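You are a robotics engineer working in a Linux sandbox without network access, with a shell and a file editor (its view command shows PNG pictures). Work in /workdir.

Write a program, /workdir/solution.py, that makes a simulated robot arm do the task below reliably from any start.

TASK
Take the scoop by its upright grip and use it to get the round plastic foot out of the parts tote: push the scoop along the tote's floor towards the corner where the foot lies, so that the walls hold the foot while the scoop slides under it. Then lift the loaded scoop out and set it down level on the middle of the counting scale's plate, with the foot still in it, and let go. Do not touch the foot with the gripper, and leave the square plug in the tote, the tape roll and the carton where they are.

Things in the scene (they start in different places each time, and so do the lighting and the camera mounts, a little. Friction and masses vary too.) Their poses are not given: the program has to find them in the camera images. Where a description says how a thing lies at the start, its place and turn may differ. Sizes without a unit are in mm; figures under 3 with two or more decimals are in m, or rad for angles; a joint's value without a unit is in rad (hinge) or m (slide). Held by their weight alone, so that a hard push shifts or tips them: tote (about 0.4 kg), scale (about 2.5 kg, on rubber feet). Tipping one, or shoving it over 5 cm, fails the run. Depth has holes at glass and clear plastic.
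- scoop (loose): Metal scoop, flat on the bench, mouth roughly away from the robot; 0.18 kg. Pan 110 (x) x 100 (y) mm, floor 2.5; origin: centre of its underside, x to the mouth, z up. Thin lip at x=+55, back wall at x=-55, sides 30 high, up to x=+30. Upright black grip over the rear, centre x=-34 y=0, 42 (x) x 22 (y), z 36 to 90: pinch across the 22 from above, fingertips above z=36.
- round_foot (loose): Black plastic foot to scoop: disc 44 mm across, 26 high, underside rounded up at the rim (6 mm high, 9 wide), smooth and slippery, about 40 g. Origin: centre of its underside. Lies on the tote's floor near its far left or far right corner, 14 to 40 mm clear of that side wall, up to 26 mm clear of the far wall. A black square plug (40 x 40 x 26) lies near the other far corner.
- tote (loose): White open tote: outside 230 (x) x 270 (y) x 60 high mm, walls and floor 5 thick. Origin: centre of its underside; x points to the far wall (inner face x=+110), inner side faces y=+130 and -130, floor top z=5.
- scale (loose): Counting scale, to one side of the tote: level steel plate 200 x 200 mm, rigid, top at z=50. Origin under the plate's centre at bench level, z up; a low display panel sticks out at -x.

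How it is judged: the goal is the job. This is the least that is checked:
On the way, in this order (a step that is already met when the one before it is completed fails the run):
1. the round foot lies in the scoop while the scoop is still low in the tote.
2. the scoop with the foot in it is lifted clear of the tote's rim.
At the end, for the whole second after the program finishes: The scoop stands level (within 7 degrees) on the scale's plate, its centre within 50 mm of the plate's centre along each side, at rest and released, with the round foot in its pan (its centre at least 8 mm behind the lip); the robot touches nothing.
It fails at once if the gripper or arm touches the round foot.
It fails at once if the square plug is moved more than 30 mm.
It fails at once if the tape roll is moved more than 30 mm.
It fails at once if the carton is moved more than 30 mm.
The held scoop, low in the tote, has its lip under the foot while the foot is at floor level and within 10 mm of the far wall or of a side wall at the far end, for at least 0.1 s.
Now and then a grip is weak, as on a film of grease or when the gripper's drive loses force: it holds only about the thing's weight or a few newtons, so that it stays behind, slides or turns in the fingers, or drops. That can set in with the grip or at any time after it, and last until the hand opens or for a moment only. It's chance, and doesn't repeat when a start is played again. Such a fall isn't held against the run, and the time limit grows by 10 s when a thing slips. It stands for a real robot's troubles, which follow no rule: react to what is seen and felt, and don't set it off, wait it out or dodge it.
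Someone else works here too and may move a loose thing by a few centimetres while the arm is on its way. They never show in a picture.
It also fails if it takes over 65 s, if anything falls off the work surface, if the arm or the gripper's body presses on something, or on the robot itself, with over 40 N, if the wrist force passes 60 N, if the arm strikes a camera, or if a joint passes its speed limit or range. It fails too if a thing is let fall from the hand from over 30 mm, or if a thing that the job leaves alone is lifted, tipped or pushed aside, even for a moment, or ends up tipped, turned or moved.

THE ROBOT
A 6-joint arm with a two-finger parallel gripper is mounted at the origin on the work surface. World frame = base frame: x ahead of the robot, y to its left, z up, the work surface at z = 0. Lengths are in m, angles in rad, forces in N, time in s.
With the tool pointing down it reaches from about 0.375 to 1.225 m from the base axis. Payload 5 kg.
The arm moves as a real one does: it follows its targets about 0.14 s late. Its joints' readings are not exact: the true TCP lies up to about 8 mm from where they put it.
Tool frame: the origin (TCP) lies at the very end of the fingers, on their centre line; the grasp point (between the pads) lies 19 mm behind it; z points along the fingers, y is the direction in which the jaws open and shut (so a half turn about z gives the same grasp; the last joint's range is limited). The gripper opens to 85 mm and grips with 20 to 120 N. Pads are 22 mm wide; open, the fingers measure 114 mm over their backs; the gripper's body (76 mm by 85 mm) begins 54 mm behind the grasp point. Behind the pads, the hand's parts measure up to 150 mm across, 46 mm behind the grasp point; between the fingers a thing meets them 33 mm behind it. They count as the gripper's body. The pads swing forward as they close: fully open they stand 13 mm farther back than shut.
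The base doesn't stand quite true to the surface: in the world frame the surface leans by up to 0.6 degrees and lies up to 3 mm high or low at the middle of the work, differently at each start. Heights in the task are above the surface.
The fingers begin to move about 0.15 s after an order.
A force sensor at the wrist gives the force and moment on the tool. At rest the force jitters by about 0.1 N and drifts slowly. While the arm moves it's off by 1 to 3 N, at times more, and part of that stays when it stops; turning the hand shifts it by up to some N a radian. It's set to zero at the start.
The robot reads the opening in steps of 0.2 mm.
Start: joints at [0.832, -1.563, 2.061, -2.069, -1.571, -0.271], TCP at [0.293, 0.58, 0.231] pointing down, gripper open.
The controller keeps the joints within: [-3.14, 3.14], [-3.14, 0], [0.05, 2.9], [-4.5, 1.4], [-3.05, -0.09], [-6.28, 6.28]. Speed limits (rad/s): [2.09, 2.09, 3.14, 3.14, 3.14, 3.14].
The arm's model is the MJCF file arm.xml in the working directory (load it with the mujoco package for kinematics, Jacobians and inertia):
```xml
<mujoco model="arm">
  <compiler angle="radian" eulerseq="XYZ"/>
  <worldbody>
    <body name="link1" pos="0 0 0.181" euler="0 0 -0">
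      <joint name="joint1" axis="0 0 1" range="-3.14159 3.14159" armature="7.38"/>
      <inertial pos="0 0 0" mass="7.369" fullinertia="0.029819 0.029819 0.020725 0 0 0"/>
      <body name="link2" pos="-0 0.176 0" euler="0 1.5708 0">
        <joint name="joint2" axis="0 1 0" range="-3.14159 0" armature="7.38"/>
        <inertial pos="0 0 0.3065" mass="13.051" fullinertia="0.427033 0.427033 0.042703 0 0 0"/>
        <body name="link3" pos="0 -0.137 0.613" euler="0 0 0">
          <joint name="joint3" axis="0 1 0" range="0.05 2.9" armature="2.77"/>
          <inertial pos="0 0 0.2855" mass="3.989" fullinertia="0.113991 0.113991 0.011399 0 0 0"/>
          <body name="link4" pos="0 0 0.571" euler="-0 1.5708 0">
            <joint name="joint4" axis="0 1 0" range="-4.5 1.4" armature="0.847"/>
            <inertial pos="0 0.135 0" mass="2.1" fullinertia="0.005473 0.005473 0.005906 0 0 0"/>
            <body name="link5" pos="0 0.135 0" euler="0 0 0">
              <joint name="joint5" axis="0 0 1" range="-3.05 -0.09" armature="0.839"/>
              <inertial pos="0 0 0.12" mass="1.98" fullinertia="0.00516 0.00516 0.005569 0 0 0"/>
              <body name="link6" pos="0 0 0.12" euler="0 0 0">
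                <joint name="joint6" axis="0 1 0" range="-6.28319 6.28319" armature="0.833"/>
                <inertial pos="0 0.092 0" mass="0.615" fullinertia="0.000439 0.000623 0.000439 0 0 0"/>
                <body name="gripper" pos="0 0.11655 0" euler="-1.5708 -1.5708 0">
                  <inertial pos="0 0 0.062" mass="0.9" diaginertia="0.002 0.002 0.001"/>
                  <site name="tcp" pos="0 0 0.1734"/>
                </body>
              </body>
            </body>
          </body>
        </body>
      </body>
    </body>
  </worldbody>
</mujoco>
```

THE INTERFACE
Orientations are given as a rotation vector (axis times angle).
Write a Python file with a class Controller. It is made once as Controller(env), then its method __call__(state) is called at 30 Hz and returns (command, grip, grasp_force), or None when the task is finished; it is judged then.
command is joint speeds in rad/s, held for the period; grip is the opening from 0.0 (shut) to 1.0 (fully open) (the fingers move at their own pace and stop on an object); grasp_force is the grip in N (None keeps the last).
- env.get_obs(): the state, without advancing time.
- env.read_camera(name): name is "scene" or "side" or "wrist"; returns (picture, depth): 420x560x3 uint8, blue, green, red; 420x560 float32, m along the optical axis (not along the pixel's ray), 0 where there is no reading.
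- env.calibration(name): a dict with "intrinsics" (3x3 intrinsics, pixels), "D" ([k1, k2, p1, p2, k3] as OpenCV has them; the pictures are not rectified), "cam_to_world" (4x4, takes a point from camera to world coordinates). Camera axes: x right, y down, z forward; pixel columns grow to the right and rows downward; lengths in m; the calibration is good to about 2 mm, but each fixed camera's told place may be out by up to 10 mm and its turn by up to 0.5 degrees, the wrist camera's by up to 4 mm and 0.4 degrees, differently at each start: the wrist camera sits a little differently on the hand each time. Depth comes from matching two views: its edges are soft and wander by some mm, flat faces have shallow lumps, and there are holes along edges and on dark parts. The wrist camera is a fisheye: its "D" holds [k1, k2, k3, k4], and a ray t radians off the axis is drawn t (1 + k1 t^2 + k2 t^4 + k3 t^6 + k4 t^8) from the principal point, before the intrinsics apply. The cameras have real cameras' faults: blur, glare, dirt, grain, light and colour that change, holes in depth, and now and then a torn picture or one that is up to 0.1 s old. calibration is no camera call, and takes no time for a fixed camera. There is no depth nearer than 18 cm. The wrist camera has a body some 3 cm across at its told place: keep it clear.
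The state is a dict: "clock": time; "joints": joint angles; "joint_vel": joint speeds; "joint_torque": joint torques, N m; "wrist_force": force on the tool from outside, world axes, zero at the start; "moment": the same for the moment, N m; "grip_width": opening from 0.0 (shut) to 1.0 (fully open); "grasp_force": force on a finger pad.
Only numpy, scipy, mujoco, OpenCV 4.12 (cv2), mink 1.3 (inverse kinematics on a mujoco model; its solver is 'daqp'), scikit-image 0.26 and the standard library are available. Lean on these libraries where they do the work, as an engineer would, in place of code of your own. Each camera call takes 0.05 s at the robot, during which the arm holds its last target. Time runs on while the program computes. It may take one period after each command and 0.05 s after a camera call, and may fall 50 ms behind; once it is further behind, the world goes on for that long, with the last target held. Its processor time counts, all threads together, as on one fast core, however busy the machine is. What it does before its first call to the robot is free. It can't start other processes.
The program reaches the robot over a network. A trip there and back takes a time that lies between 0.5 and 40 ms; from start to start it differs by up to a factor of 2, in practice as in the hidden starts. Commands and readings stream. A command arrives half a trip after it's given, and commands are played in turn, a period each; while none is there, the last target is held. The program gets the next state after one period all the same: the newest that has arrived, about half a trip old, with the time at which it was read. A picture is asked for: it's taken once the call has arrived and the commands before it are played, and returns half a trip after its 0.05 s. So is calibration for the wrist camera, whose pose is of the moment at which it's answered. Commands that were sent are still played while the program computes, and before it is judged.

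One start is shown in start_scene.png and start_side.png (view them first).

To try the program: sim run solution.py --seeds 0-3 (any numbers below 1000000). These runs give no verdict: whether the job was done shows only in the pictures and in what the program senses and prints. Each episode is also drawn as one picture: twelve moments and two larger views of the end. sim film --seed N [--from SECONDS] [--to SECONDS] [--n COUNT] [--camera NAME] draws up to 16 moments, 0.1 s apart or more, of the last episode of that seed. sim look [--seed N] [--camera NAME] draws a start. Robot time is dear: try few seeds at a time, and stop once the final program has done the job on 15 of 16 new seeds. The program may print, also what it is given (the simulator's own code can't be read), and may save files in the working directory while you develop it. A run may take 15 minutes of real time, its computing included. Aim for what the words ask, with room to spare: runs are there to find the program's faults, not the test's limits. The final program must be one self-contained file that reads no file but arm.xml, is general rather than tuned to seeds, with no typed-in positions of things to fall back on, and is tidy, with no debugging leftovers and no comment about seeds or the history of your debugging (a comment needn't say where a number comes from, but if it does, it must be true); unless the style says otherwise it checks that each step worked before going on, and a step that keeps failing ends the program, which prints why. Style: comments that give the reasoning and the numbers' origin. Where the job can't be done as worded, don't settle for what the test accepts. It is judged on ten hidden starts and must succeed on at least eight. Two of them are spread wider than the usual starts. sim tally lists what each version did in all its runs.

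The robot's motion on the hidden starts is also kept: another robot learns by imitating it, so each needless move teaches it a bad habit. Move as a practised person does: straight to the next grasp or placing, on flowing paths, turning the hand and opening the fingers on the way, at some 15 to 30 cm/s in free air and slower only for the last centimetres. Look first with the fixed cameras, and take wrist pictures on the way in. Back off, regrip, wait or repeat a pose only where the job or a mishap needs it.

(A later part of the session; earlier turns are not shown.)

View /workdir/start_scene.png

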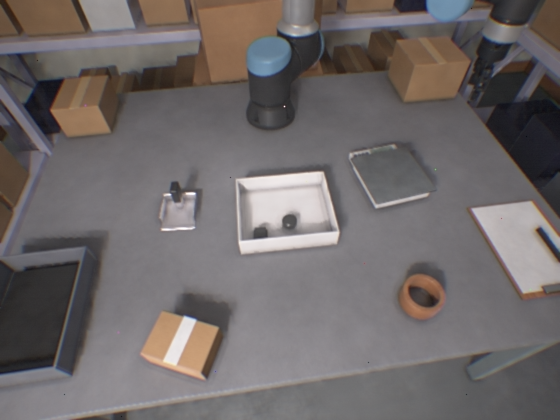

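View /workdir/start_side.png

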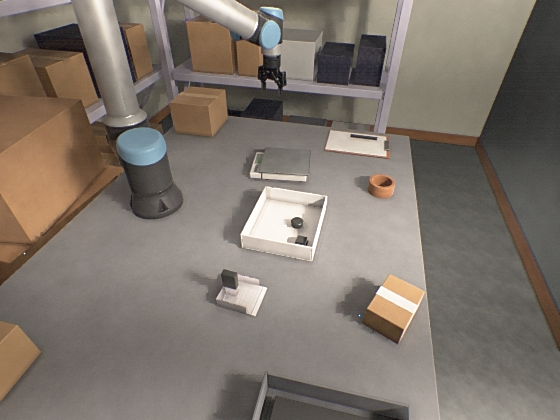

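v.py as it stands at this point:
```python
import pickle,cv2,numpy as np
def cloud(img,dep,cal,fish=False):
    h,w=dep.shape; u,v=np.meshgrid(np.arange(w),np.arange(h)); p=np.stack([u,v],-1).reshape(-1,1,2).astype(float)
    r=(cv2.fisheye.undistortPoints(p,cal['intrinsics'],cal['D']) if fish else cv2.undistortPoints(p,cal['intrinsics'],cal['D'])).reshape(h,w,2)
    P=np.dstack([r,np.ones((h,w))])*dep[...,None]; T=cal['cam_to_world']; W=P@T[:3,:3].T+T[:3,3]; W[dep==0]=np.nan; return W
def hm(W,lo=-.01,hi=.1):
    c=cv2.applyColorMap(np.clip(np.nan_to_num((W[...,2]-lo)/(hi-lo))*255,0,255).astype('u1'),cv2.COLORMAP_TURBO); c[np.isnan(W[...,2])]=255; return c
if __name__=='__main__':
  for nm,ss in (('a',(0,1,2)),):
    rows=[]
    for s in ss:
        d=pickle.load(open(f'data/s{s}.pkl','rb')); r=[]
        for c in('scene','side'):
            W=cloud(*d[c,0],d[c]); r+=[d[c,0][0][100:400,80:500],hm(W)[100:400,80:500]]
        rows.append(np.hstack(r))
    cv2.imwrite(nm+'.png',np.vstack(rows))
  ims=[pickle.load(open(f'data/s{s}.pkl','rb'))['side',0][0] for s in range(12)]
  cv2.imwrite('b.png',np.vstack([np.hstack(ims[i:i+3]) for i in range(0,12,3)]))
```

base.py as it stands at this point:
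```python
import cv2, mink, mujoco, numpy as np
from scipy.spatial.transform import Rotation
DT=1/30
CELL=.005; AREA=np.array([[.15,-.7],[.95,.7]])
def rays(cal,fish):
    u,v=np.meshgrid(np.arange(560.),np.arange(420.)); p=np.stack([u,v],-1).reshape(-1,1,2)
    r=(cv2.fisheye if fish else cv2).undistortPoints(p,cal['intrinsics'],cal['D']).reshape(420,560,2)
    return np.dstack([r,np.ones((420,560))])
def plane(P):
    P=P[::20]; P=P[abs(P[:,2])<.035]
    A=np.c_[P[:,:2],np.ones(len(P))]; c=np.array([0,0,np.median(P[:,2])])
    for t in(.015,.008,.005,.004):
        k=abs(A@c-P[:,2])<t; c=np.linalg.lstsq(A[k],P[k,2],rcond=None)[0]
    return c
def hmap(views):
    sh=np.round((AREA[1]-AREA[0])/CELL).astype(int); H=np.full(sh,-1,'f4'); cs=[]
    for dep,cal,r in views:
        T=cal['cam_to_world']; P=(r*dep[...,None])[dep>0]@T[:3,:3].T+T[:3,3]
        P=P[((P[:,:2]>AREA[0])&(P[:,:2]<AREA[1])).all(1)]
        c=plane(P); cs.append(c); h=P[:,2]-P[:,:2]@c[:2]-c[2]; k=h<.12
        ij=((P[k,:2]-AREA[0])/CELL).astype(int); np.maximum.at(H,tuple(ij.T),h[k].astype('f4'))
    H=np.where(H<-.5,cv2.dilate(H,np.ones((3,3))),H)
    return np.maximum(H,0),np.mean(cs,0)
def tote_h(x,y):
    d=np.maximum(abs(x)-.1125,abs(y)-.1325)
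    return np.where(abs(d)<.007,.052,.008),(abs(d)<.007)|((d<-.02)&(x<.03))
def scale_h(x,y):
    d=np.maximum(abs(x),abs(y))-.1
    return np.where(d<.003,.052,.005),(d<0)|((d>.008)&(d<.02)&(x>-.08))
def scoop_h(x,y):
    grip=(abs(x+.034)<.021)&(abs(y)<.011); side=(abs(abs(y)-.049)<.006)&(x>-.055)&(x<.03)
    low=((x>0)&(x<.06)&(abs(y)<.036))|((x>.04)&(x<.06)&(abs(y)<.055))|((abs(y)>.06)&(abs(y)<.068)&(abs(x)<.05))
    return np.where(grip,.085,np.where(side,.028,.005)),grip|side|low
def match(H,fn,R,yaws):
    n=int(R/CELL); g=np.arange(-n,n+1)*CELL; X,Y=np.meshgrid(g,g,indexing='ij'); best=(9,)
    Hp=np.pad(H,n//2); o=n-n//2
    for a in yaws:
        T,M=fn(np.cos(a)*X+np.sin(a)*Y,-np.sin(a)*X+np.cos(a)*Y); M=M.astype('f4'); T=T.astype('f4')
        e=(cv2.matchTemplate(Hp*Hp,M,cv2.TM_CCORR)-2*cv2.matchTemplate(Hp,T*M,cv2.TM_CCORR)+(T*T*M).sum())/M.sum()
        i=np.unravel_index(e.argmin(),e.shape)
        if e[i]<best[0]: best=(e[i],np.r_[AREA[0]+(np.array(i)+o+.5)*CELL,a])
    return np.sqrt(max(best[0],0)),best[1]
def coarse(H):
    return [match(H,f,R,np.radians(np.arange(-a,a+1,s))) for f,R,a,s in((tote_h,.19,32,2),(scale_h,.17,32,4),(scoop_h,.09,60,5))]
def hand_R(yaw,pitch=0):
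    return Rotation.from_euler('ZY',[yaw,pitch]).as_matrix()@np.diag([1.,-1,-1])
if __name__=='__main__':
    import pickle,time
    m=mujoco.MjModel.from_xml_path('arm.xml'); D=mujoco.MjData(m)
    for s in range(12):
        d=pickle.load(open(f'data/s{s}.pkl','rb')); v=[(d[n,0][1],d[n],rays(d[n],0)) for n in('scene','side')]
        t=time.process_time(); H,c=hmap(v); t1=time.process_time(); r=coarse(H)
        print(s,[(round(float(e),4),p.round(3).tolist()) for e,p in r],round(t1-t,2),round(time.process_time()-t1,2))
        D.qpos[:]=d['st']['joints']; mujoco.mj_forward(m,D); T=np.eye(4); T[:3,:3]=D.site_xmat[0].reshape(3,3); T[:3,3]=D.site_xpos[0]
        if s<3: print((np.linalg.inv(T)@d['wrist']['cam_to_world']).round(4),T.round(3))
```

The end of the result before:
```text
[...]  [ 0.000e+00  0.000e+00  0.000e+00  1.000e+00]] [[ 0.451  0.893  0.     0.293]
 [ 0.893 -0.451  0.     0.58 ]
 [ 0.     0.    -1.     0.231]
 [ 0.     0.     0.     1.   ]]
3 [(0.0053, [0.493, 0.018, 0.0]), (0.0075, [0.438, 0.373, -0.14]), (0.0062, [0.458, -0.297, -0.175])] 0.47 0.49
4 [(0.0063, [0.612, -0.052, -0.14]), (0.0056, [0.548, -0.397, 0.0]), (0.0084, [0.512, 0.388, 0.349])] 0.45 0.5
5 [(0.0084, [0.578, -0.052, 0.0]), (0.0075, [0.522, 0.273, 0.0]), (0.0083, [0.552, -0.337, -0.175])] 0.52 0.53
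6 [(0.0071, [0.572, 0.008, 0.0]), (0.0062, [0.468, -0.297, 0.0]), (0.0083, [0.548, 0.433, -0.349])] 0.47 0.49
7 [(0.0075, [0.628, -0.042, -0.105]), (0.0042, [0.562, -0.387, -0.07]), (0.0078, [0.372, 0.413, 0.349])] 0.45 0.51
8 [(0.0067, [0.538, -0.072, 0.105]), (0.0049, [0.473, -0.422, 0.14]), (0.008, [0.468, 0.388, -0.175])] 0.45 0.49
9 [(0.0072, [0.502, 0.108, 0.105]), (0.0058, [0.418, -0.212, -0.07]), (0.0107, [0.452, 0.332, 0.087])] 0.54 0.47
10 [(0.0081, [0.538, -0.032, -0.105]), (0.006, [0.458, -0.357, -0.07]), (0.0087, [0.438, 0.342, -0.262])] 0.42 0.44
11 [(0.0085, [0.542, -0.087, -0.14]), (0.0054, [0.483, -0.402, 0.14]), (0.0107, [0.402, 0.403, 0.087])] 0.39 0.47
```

```bash
cd /workdir; cat > exp1.py <<'E'
import pickle,time,os
exec(open('base.py').read().split("if __name__")[0])
class Controller:
    def __init__(s,env):
        s.env=env; s.m=mujoco.MjModel.from_xml_path('arm.xml'); s.cfg=mink.Configuration(s.m)
        s.task=mink.FrameTask('tcp','site',1.,.3); s.gen=s.run(); s.moves=[]; s.t=0; s.grip=1.; s.log=[]; s.pics=[]; s.first=True
    def pose(s):
        p=s.goal.copy()
        for d,t0,T in s.moves:
            u=np.clip((s.t-t0)/T,0,1); p-=d*(1-u**3*(10-15*u+6*u*u))
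        return p
    def move(s,g,T):
        g=np.array(g,float); s.moves.append((g-s.goal,s.t,T)); s.goal=g
    def wait(s,T):
        for _ in range(round(T/DT)): yield
    def go(s,g,T):
        s.move(g,T); yield from s.wait(T)
    def pic(s,tag):
        a=s.env.get_obs(); im=s.env.read_camera('wrist'); b=s.env.get_obs(); c=s.env.calibration('wrist'); s.pics.append((tag,im,c,a,b,s.env.get_obs()))
    def __call__(s,st):
        s.st=st
        if s.first:
            s.first=False; s.cfg.update(st['joints']); T=s.cfg.get_transform_frame_to_world('tcp','site').as_matrix()
            s.goal=np.r_[T[:3,3],np.arctan2(T[1,0],T[0,0]),0]
        try: next(s.gen)
        except StopIteration:
            fn='data/g%d.pkl'%(time.time()*1000); pickle.dump((s.log,s.pics,s.info),open(fn,'wb')); print(fn); return None
        s.t+=DT; p=s.pose(); q=s.cfg.q.copy()
        s.task.set_target(mink.SE3.from_rotation_and_translation(mink.SO3.from_matrix(hand_R(*p[3:])),p[:3]))
        for _ in range(2): s.cfg.integrate_inplace(mink.solve_ik(s.cfg,[s.task],DT,'daqp',damping=1e-6),DT)
        s.log.append((st,p,s.cfg.q.copy(),s.grip))
        return (s.cfg.q-q)/DT,s.grip,100.
    def run(s):
        v=[]
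        for n in('scene','side'):
            c=s.env.calibration(n); v.append((s.env.read_camera(n)[1],c,rays(c,0)))
        H,c=hmap(v); (_,to),(_,sc),(_,sp)=coarse(H); s.info=(to,sc,sp,c)
        def at(o,x,y,z,pitch=0): return [o[0]+np.cos(o[2])*x-np.sin(o[2])*y,o[1]+np.sin(o[2])*x+np.cos(o[2])*y,z,o[2],pitch]
        yield
        s.grip=.75
        yield from s.go(at(sp,-.034,0,.17),1+np.hypot(*(sp[:2]-s.goal[:2]))/.4); yield from s.wait(.3); s.pic('hover')
        yield from s.go(at(sp,-.034,0,.115),.6); yield from s.wait(.3); s.pic('low')
        yield from s.go(at(sp,-.034,0,.052),.8); yield from s.wait(.2); s.pic('pre')
        s.grip=0; yield from s.wait(1); s.pic('held')
        yield from s.go(at(sp,-.034,0,.15),.8); yield from s.wait(.3); s.pic('lift')
        yield from s.go(at(to,-.069,0,.16,-.15),1.6); yield from s.wait(.3); s.pic('tote')
        yield from s.go(at(to,-.079,0,.085,.07),1); yield from s.wait(.3); s.pic('in')
        f0=s.st['wrist_force'][2]
        while s.st['wrist_force'][2]-f0<4 and s.goal[2]>.04:
            s.goal[2]-=.015*DT; yield
        yield from s.wait(.7); s.pic('floor')
E
cat > ren.py <<'E'
import re,os,sys
t=open('o.txt').read(); print(t)
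for s,f in re.findall(r'seed (\d+):.*?(data/g\S+)',t,re.S): os.rename(f,'data/%s%s.pkl'%(sys.argv[1],s))
E
sim run exp1.py --seeds 3-5 > o.txt; python ren.py e; python - <<'E'
import pickle,cv2,numpy as np
from v import *
rows=[]
for s in (3,4,5):
    log,pics,info=pickle.load(open(f'data/e{s}.pkl','rb'))
    ims=[p[1][0] for p in pics]
    rows+= [np.hstack(ims[:4]),np.hstack(ims[4:])]
    if s==4:
        ims=[hm(cloud(*p[1],p[2],True)) for p in pics]; cv2.imwrite('b.png',np.vstack([np.hstack(ims[:4]),np.hstack(ims[4:])]))
    print([(p[3]['clock'],p[4]['clock'],p[5]['clock']) for p in pics[:3]])
cv2.imwrite('a.png',np.vstack(rows[:4]));cv2.imwrite('c.png',np.vstack(rows[4:]))
E
```

View /workdir/a.png

View /workdir/b.png

View /workdir/c.png

```text
seed 3: ran (14.92 s)
  peaks (forces smoothed over 0.04 s; joint_speed as a share of its limit): {'wrist_N': 19.89, 'joint_speed': 0.68}; upsets: ['scoop was moved 25 mm at 2.3 s']
  printed:
    data/g1799216353762.pkl
seed 4: ran (13.35 s)
  peaks (forces smoothed over 0.04 s; joint_speed as a share of its limit): {'wrist_N': 14.91, 'joint_speed': 0.46}
  printed:
    data/g1799216353492.pkl
seed 5: ran (15.0 s, 0.05 s of it while the program computed)
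  peaks (forces smoothed over 0.04 s; joint_speed as a share of its limit): {'wrist_N': 15.02, 'joint_speed': 0.6}
  printed:
    data/g1799216359889.pkl
seed 3 drawn, picture: /workdir/pics/film_15_3.png
seed 4 drawn, picture: /workdir/pics/film_15_4.png
seed 5 drawn, picture: /workdir/pics/film_15_5.png
3 run

[(3.6667, 3.7167, 3.7167), (4.6167, 4.6667, 4.675), (5.675, 5.725, 5.725)]
[(2.1667, 2.2167, 2.2167), (3.1167, 3.1667, 3.175), (4.175, 4.225, 4.225)]
[(3.8833, 3.9333, 3.9333), (4.8333, 4.8917, 4.8917), (5.8917, 5.9417, 5.9417)]
```

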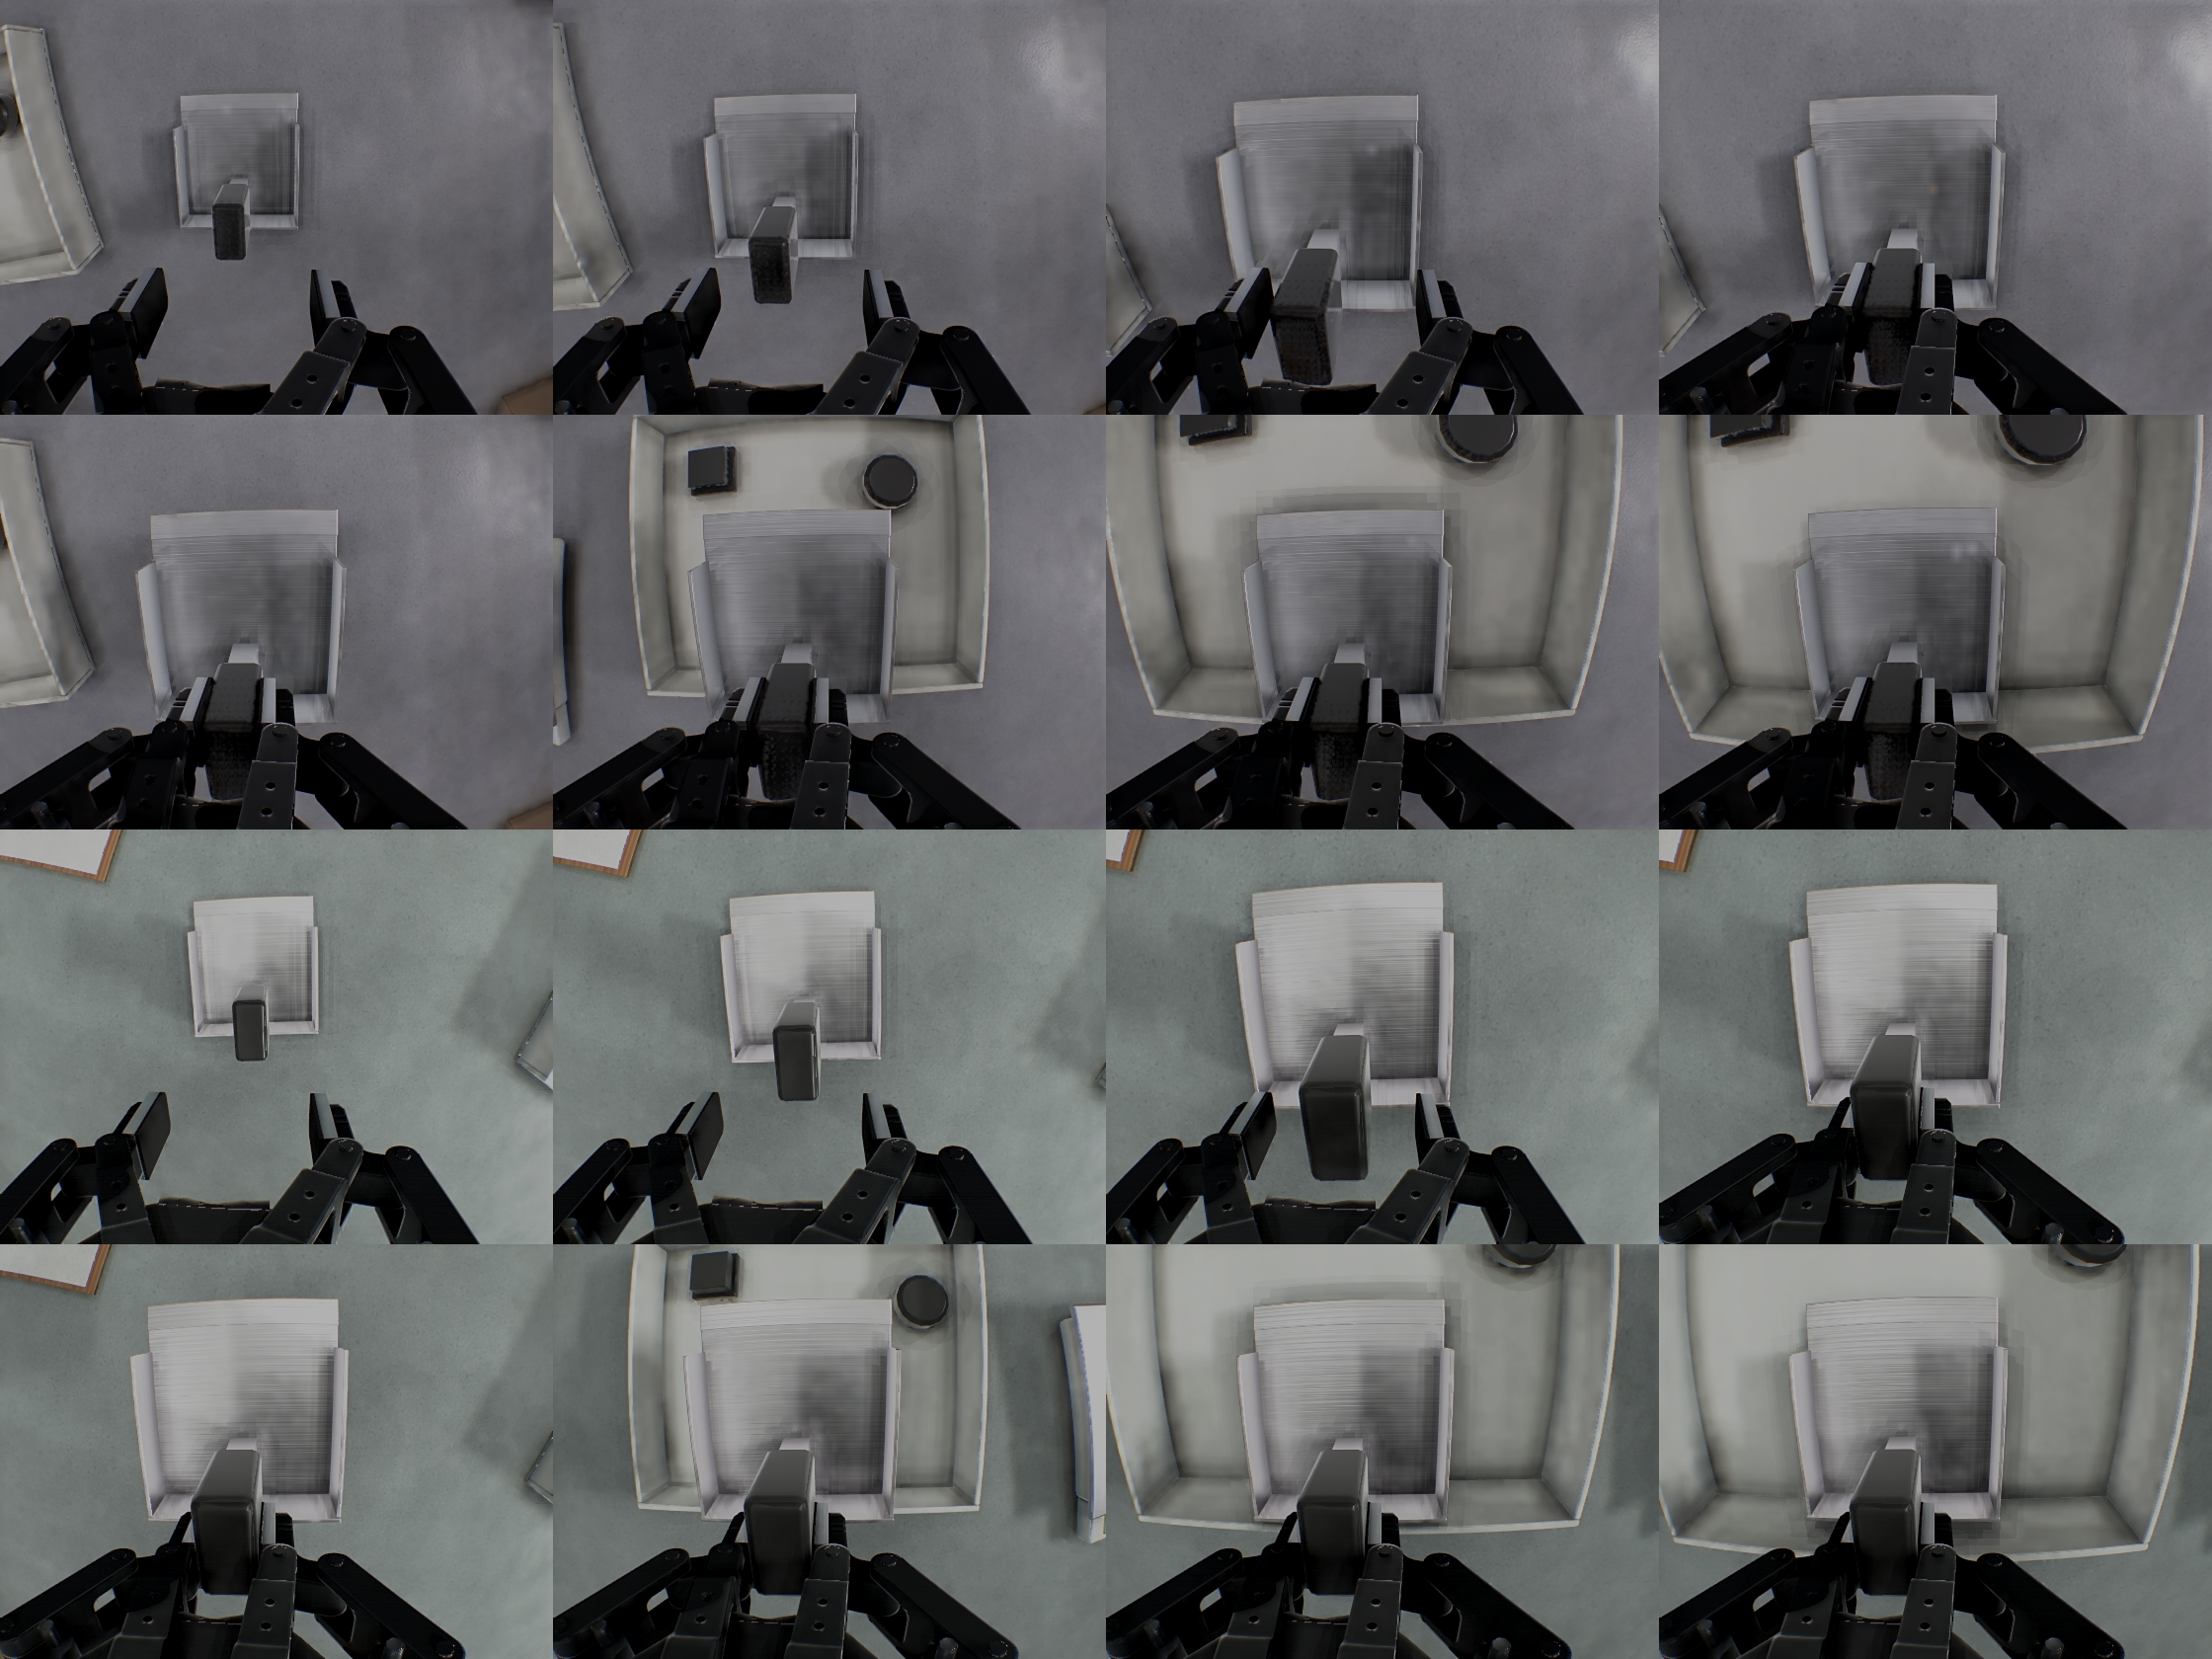

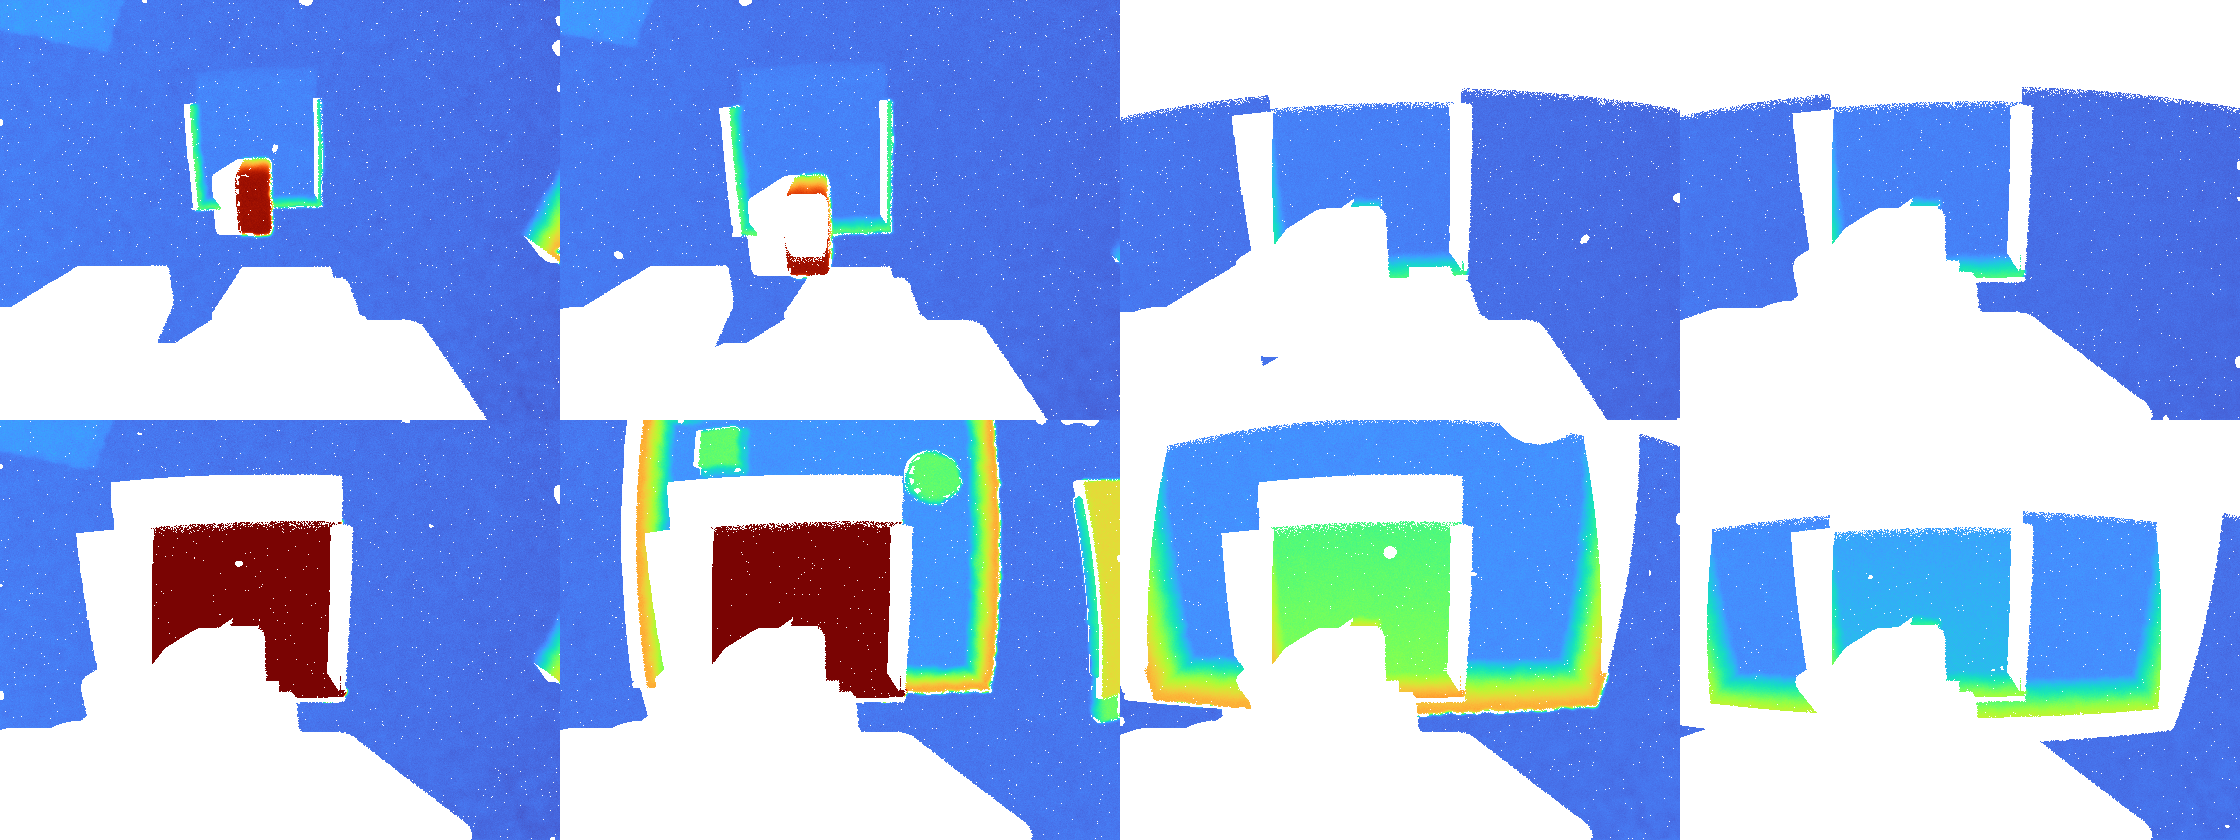

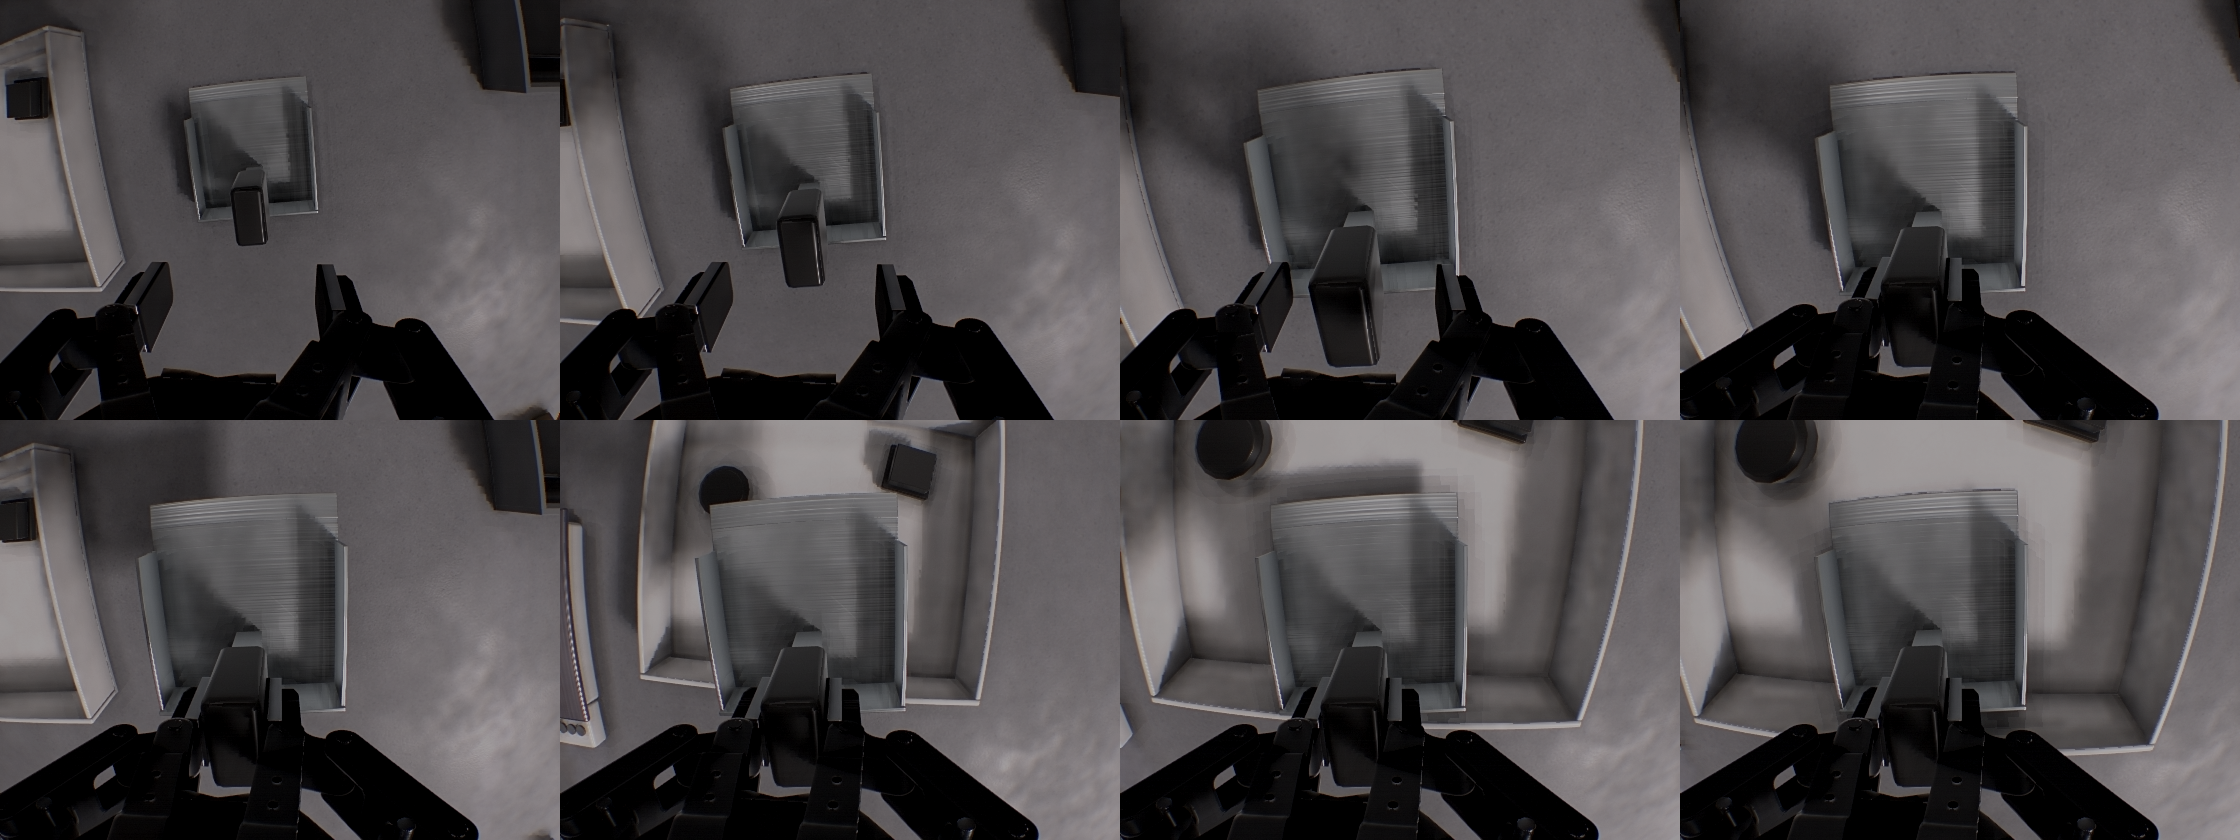

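```bash
cd /workdir; python -c "import matplotlib" ; export OMP_NUM_THREADS=1 OPENBLAS_NUM_THREADS=1; python - <<'E'
import pickle,numpy as np,mujoco
np.set_printoptions(precision=2,suppress=True,linewidth=200)
m=mujoco.MjModel.from_xml_path('arm.xml'); D=mujoco.MjData(m)
for s in (4,5):
    log,pics,info=pickle.load(open(f'data/e{s}.pkl','rb'))
    for i,(st,p,q,g) in enumerate(log):
        D.qpos[:]=st['joints']; mujoco.mj_kinematics(m,D)
        if (s==4 and i%6==0) or len(log)-36<i<len(log)-8: print(i,'%.2f'%st['clock'],p[:3]*1e3,(D.site_xpos[0]-p[:3])*1e3,st['wrist_force'],st['moment'],'%.1f %.0f'%(st['grip_width']*85,st['grasp_force']))
    print(log[-1][2]-log[-1][0]['joints'])
E
```

```text
0 0.00 [293.11 580.18 231.34] [0. 0. 0.] [0. 0. 0.] [ 0.   -0.    0.01] 85.0 0
6 0.30 [295.53 577.54 230.55] [-2.23  2.45  0.75] [ 0.19 -0.3   0.09] [ 0.03  0.02 -0.01] 83.6 0
12 0.50 [308.99 562.87 226.15] [-11.04  12.09   3.66] [-0.17  0.92  0.07] [0.09 0.06 0.  ] 63.7 0
18 0.70 [336.27 533.13 217.22] [-21.82  23.92   7.18] [-1.26  0.45  0.18] [ 0.08  0.06 -0.01] 63.7 0
24 0.90 [373.68 492.36 204.98] [-29.52  32.61   9.8 ] [ 2.28  2.29 -0.58] [0.07 0.02 0.02] 63.7 0
30 1.10 [413.82 448.61 191.84] [-31.44  34.88  10.43] [1.1  1.35 1.67] [ 0.02  0.01 -0.01] 63.7 0
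36 1.30 [448.39 410.93 180.52] [-26.91  29.95   8.94] [ 0.48  1.71 -0.06] [-0.02 -0.04 -0.02] 63.7 0
42 1.50 [470.98 386.3  173.13] [-17.53  19.44   5.77] [ 1.82  0.06 -2.98] [-0.05 -0.08 -0.  ] 63.7 0
48 1.70 [479.84 376.64 170.23] [-6.87  7.58  2.23] [ 0.31  0.12 -0.66] [-0.03 -0.09 -0.01] 63.7 0
54 1.90 [480.55 375.87 170.  ] [-0.76  0.82  0.22] [0.34 0.95 0.17] [-0.01 -0.03 -0.02] 63.7 0
60 2.10 [480.55 375.87 170.  ] [-0.03  0.03  0.01] [0.11 0.86 0.01] [ 0.04 -0.   -0.02] 63.7 0
66 2.35 [480.55 375.87 162.58] [0.05 0.02 7.13] [0.34 0.96 0.41] [ 0.01 -0.01 -0.01] 63.7 0
72 2.55 [480.55 375.87 131.41] [ 0.29  0.14 24.48] [-0.44  0.4   0.58] [0.01 0.   0.01] 63.7 0
78 2.75 [480.55 375.87 115.09] [ 0.02 -0.   11.66] [-0.23  0.95 -0.28] [ 0.04 -0.02 -0.02] 63.7 0
84 2.95 [480.55 375.87 115.  ] [-0.17 -0.08  0.6 ] [ 0.17  1.53 -0.27] [ 0.03 -0.03  0.01] 63.7 0
90 3.21 [480.55 375.87 114.68] [-0.01 -0.    0.32] [0.19 0.8  0.23] [ 0.02 -0.   -0.  ] 63.7 0
96 3.41 [480.55 375.87 101.78] [ 0.13  0.06 11.12] [1.03 0.75 1.07] [ 0.   -0.02  0.  ] 63.7 0
102 3.61 [480.55 375.87  73.84] [ 0.25  0.12 22.01] [0.8  2.97 0.79] [ 0.03 -0.03  0.01] 63.7 0
108 3.81 [480.55 375.87  54.24] [ 0.04  0.01 14.76] [-0.12  0.29 -0.26] [0.02 0.   0.  ] 63.7 0
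114 4.01 [480.55 375.87  52.  ] [-0.18 -0.1   1.89] [ 0.08  0.56 -1.13] [ 0.03 -0.01 -0.01] 63.7 0
120 4.26 [480.55 375.87  52.  ] [-0.02 -0.01  0.02] [0.14 0.8  0.08] [ 0.03 -0.01 -0.01] 63.7 0
126 4.46 [480.55 375.87  52.  ] [0. 0. 0.] [ 0.24  0.75 -0.02] [ 0.01 -0.01 -0.01] 53.2 0
132 4.66 [480.55 375.87  52.  ] [ 0.   -0.01  0.  ] [0.19 1.42 0.18] [ 0.13  0.04 -0.  ] 23.2 0
138 4.86 [480.55 375.87  52.  ] [0.26 0.11 0.24] [0.66 0.58 3.23] [ 0.18 -0.06 -0.03] 20.8 98
144 5.06 [480.55 375.87  52.  ] [0.26 0.11 0.23] [0.71 0.57 3.09] [ 0.19 -0.04 -0.03] 20.8 98
150 5.31 [480.55 375.87  52.5 ] [ 0.26  0.11 -0.26] [0.76 0.68 3.07] [ 0.18 -0.05 -0.  ] 20.8 98
156 5.51 [480.55 375.87  72.57] [ -0.32  -0.15 -17.39] [ 0.33  1.17 -3.03] [0.   0.03 0.  ] 20.8 98
162 5.71 [480.55 375.87 116.03] [ -0.26  -0.13 -34.49] [ 0.59  0.66 -0.77] [0.01 0.02 0.01] 20.8 98
168 5.91 [480.55 375.87 146.52] [  0.2    0.09 -23.19] [-0.67  0.55 -1.33] [ 0.01  0.02 -0.01] 20.8 98
174 6.11 [480.55 375.87 150.  ] [ 0.24  0.12 -3.02] [ 0.05  0.98 -1.19] [ 0.01  0.02 -0.01] 20.8 98
180 6.31 [480.55 375.87 150.  ] [-0.06 -0.01 -0.22] [ 0.26  0.59 -1.76] [-0.    0.03  0.  ] 20.8 98
186 6.56 [481.16 371.85 150.1 ] [-0.72  3.81 -0.24] [ 0.26  1.04 -1.42] [ 0.04  0.03 -0.  ] 20.8 98
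192 6.76 [485.82 341.21 150.83] [-3.93 25.3  -0.73] [-0.29  3.2  -2.57] [0.21 0.05 0.  ] 20.8 98
198 6.96 [495.93 274.67 152.42] [-7.91 53.32 -1.33] [ 1.87  2.05 -0.6 ] [0.23 0.07 0.02] 20.8 98
204 7.16 [509.88 182.83 154.61] [-10.36  72.82  -1.72] [-0.34  0.41 -2.99] [0.14 0.15 0.01] 20.8 98
210 7.36 [524.43  87.03 156.9 ] [-10.43  75.63  -1.81] [ 1.6   0.13 -1.32] [-0.02  0.2   0.01] 20.8 98
216 7.56 [536.11  10.16 158.73] [-8.2  60.55 -1.48] [ 0.94  0.64 -0.42] [-0.12  0.31 -0.02] 20.8 98
222 7.76 [542.6  -32.58 159.75] [-4.64 33.52 -0.91] [ 1.5  -1.38 -1.27] [-0.17  0.31 -0.04] 20.8 98
228 7.96 [544.17 -42.86 160.  ] [-1.23  8.24 -0.34] [-0.03  1.95 -1.79] [-0.09  0.39 -0.05] 20.8 98
234 8.16 [544.17 -42.9  160.  ] [-0.2   0.51 -0.19] [ 0.6   0.93 -2.11] [ 0.07  0.4  -0.01] 20.8 98
240 8.41 [544.15 -42.89 159.8 ] [-0.12  0.06  0.03] [ 0.37  1.83 -1.99] [ 0.1   0.39 -0.  ] 20.8 98
246 8.61 [542.96 -42.73 150.86] [ 0.89 -0.06  7.55] [ 0.21  0.96 -1.79] [ 0.08  0.38 -0.01] 20.8 98
252 8.81 [539.84 -42.29 127.17] [ 2.43 -0.32 18.79] [ 0.61  1.53 -1.02] [0.06 0.3  0.  ] 20.8 98
258 9.01 [536.35 -41.8  100.74] [ 2.69 -0.37 20.5 ] [ 0.42  0.9  -1.96] [ 0.04  0.12 -0.02] 20.8 98
264 9.21 [534.46 -41.53  86.44] [ 1.35 -0.17 10.77] [ 0.72  1.83 -1.13] [ 0.01 -0.08 -0.01] 20.8 98
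270 9.41 [534.27 -41.51  85.  ] [0.03 0.03 1.23] [ 0.55  2.02 -1.89] [ 0.01 -0.15 -0.02] 20.8 98
276 9.61 [534.27 -41.51  85.  ] [-0.12  0.06 -0.08] [ 0.5   1.04 -1.49] [-0.02 -0.15 -0.02] 20.8 98
282 9.87 [534.27 -41.51  82.5 ] [-0.09  0.04  1.94] [ 0.43  0.85 -0.93] [-0.01 -0.17 -0.  ] 20.8 98
288 10.07 [534.27 -41.51  79.5 ] [-0.12  0.05  2.27] [ 0.07  1.16 -1.89] [ 0.01 -0.17 -0.02] 20.8 98
294 10.27 [534.27 -41.51  76.5 ] [-0.13  0.05  2.28] [ 0.23  1.61 -1.76] [ 0.   -0.15 -0.01] 20.8 98
300 10.47 [534.27 -41.51  73.5 ] [-0.13  0.05  2.28] [ 0.07  1.03 -1.44] [-0.02 -0.16 -0.01] 20.8 98
306 10.67 [534.27 -41.51  70.5 ] [-0.13  0.05  2.28] [ 0.2   1.26 -1.53] [-0.   -0.17 -0.02] 20.8 98
311 10.83 [534.27 -41.51  68.  ] [-0.13  0.05  2.28] [ 0.52  1.15 -1.9 ] [ 0.   -0.15 -0.02] 20.8 98
312 10.87 [534.27 -41.51  67.5 ] [-0.13  0.05  2.28] [-0.09  1.48 -1.46] [-0.   -0.15 -0.02] 20.8 98
313 10.90 [534.27 -41.51  67.  ] [-0.12  0.05  2.28] [-0.25  1.71 -1.47] [ 0.   -0.15 -0.02] 20.8 98
314 10.93 [534.27 -41.51  66.5 ] [-0.12  0.05  2.28] [ 0.48  1.93 -1.71] [ 0.01 -0.16 -0.02] 20.8 98
315 10.97 [534.27 -41.51  66.  ] [-0.13  0.05  2.28] [ 0.77  1.69 -1.28] [ 0.01 -0.16 -0.01] 20.8 98
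316 11.00 [534.27 -41.51  65.5 ] [-0.13  0.05  2.28] [ 0.68  1.94 -1.55] [ 0.   -0.16 -0.02] 20.8 98
317 11.03 [534.27 -41.51  65.  ] [-0.13  0.05  2.28] [ 0.55  1.62 -1.11] [ 0.   -0.15 -0.01] 20.8 98
318 11.07 [534.27 -41.51  64.5 ] [-0.13  0.05  2.28] [ 0.47  1.91 -1.12] [ 0.   -0.17 -0.01] 20.8 98
319 11.10 [534.27 -41.51  64.  ] [-0.13  0.05  2.28] [ 0.27  1.8  -1.64] [ 0.   -0.16 -0.02] 20.8 98
320 11.13 [534.27 -41.51  63.5 ] [-0.13  0.05  2.28] [ 0.24  1.73 -1.18] [ 0.01 -0.15 -0.01] 20.8 98
321 11.17 [534.27 -41.51  63.  ] [-0.13  0.05  2.28] [ 0.24  1.3  -1.23] [ 0.   -0.16 -0.03] 20.8 98
322 11.20 [534.27 -41.51  62.5 ] [-0.13  0.05  2.28] [ 0.31  1.41 -1.64] [-0.01 -0.15 -0.02] 20.8 98
323 11.23 [534.27 -41.51  62.  ] [-0.13  0.05  2.28] [ 0.1   1.5  -1.19] [ 0.   -0.15 -0.01] 20.8 98
324 11.27 [534.27 -41.51  61.5 ] [-0.1   0.04  2.3 ] [-0.46  1.92  1.99] [-0.06 -0.13 -0.03] 20.8 98
325 11.30 [534.27 -41.51  61.5 ] [ 0.02 -0.01  1.9 ] [-1.36  2.11  4.87] [-0.06 -0.14 -0.02] 20.8 99
326 11.33 [534.27 -41.51  61.5 ] [ 0.19 -0.08  1.55] [-1.88  2.12  7.58] [-0.09 -0.18 -0.02] 20.8 99
327 11.37 [534.27 -41.51  61.5 ] [ 0.36 -0.16  1.24] [-2.73  2.68 10.47] [-0.11 -0.18 -0.02] 20.8 99
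328 11.40 [534.27 -41.51  61.5 ] [ 0.5  -0.21  1.04] [-2.66  2.93 12.07] [-0.1  -0.18 -0.  ] 20.8 100
329 11.43 [534.27 -41.51  61.5 ] [ 0.62 -0.26  0.91] [-2.89  2.77 13.05] [-0.1  -0.17 -0.02] 20.8 100
330 11.47 [534.27 -41.51  61.5 ] [ 0.7  -0.3   0.85] [-2.91  2.65 13.82] [-0.09 -0.17 -0.02] 20.8 100
331 11.50 [534.27 -41.51  61.5 ] [ 0.76 -0.31  0.81] [-2.68  2.74 13.84] [-0.08 -0.15 -0.  ] 20.8 100
332 11.53 [534.27 -41.51  61.5 ] [ 0.79 -0.33  0.79] [-3.17  2.96 13.92] [-0.07 -0.16  0.  ] 20.8 100
333 11.57 [534.27 -41.51  61.5 ] [ 0.81 -0.33  0.78] [-3.32  2.71 14.28] [-0.05 -0.09  0.  ] 20.8 100
334 11.60 [534.27 -41.51  61.5 ] [ 0.81 -0.33  0.77] [-3.62  2.87 14.55] [-0.05 -0.   -0.01] 20.8 100
335 11.63 [534.27 -41.51  61.5 ] [ 0.81 -0.33  0.77] [-3.82  2.92 14.63] [-0.03  0.   -0.  ] 20.8 100
336 11.67 [534.27 -41.51  61.5 ] [ 0.81 -0.33  0.76] [-3.15  2.97 14.01] [-0.08 -0.15 -0.  ] 20.8 100
337 11.70 [534.27 -41.51  61.5 ] [ 0.82 -0.34  0.77] [-3.44  3.02 14.24] [-0.05 -0.07 -0.01] 20.8 100
342 11.87 [534.27 -41.51  61.5 ] [ 0.82 -0.34  0.77] [-3.29  2.87 14.52] [-0.05 -0.06 -0.01] 20.8 100
[-0.  0.  0.  0.  0.  0.]
359 12.48 [498.5 -52.5  69. ] [0.01 0.01 2.37] [ 2.45 -0.2  -1.88] [-0.06 -0.58 -0.08] 21.0 95
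360 12.52 [498.5 -52.5  68.5] [0.01 0.01 2.37] [ 1.85 -0.58 -1.78] [-0.06 -0.52 -0.06] 21.0 95
361 12.55 [498.5 -52.5  68. ] [-0.    0.02  2.36] [ 1.83 -0.73 -2.07] [-0.05 -0.53 -0.06] 21.0 95
362 12.58 [498.5 -52.5  67.5] [-0.    0.02  2.36] [ 1.9  -0.62 -1.47] [-0.06 -0.54 -0.06] 21.0 95
363 12.62 [498.5 -52.5  67. ] [-0.    0.02  2.36] [ 2.14 -0.67 -1.27] [-0.05 -0.53 -0.05] 21.0 95
364 12.65 [498.5 -52.5  66.5] [0.   0.02 2.36] [ 2.07 -0.91 -1.43] [-0.06 -0.53 -0.07] 21.0 95
365 12.68 [498.5 -52.5  66. ] [0.01 0.02 2.37] [ 1.8  -1.05 -1.63] [-0.06 -0.54 -0.07] 21.0 95
366 12.72 [498.5 -52.5  65.5] [0.01 0.01 2.37] [ 2.17 -0.34 -1.32] [-0.06 -0.56 -0.07] 21.0 95
367 12.75 [498.5 -52.5  65. ] [0.01 0.02 2.37] [ 2.14 -0.34 -1.6 ] [-0.05 -0.54 -0.08] 21.0 95
368 12.78 [498.5 -52.5  64.5] [0.01 0.01 2.37] [ 1.95 -0.69 -0.97] [-0.03 -0.53 -0.06] 21.0 95
369 12.82 [498.5 -52.5  64. ] [0.01 0.01 2.37] [ 1.9  -0.1  -1.21] [-0.04 -0.53 -0.05] 21.0 95
370 12.85 [498.5 -52.5  63.5] [0.01 0.01 2.37] [ 2.07 -0.35 -1.22] [-0.04 -0.55 -0.08] 21.0 95
371 12.88 [498.5 -52.5  63. ] [0.01 0.01 2.37] [ 1.86 -0.43 -1.59] [-0.04 -0.55 -0.07] 21.0 95
372 12.92 [498.5 -52.5  62.5] [0.01 0.01 2.37] [ 1.4  -0.57 -0.7 ] [-0.01 -0.42 -0.06] 21.0 95
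373 12.95 [498.5 -52.5  62.5] [ 0.05 -0.01  1.91] [ 0.02 -0.55  4.17] [ 0.14 -0.26 -0.02] 21.0 96
374 12.98 [498.5 -52.5  62.5] [ 0.2  -0.07  1.54] [-0.82 -0.31  8.03] [ 0.25 -0.29 -0.  ] 21.0 97
375 13.02 [498.5 -52.5  62.5] [ 0.39 -0.15  1.24] [-0.96 -0.71 10.77] [ 0.32 -0.36  0.  ] 21.0 97
376 13.05 [498.5 -52.5  62.5] [ 0.55 -0.22  1.04] [-1.08 -0.26 12.38] [ 0.37 -0.37  0.02] 21.0 98
377 13.08 [498.5 -52.5  62.5] [ 0.69 -0.27  0.93] [-0.88 -0.32 13.52] [ 0.41 -0.41  0.01] 21.0 98
378 13.12 [498.5 -52.5  62.5] [ 0.78 -0.31  0.86] [-1.27 -0.33 13.64] [ 0.42 -0.39  0.01] 21.0 98
379 13.15 [498.5 -52.5  62.5] [ 0.84 -0.34  0.83] [-1.48 -0.33 13.96] [ 0.42 -0.4   0.02] 21.0 98
380 13.18 [498.5 -52.5  62.5] [ 0.87 -0.35  0.81] [-1.27 -0.65 14.02] [ 0.43 -0.39  0.03] 21.0 98
381 13.22 [498.5 -52.5  62.5] [ 0.9  -0.36  0.8 ] [-1.38 -0.66 14.16] [ 0.44 -0.42  0.01] 21.0 98
382 13.25 [498.5 -52.5  62.5] [ 0.91 -0.37  0.8 ] [-1.22 -0.57 14.19] [ 0.43 -0.44  0.  ] 21.0 98
383 13.28 [498.5 -52.5  62.5] [ 0.92 -0.37  0.8 ] [-1.43 -0.59 14.46] [ 0.46 -0.35  0.01] 21.0 98
384 13.32 [498.5 -52.5  62.5] [ 0.92 -0.37  0.79] [-1.62 -0.47 14.59] [ 0.46 -0.32  0.03] 21.0 98
385 13.35 [498.5 -52.5  62.5] [ 0.92 -0.37  0.79] [-1.55 -0.41 14.67] [ 0.45 -0.32  0.02] 21.0 98
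[ 0.  0.  0.  0. -0.  0.]
Traceback (most recent call last):
  File "<string>", line 1, in <module>
    import matplotlib
ModuleNotFoundError: No module named 'matplotlib'
```

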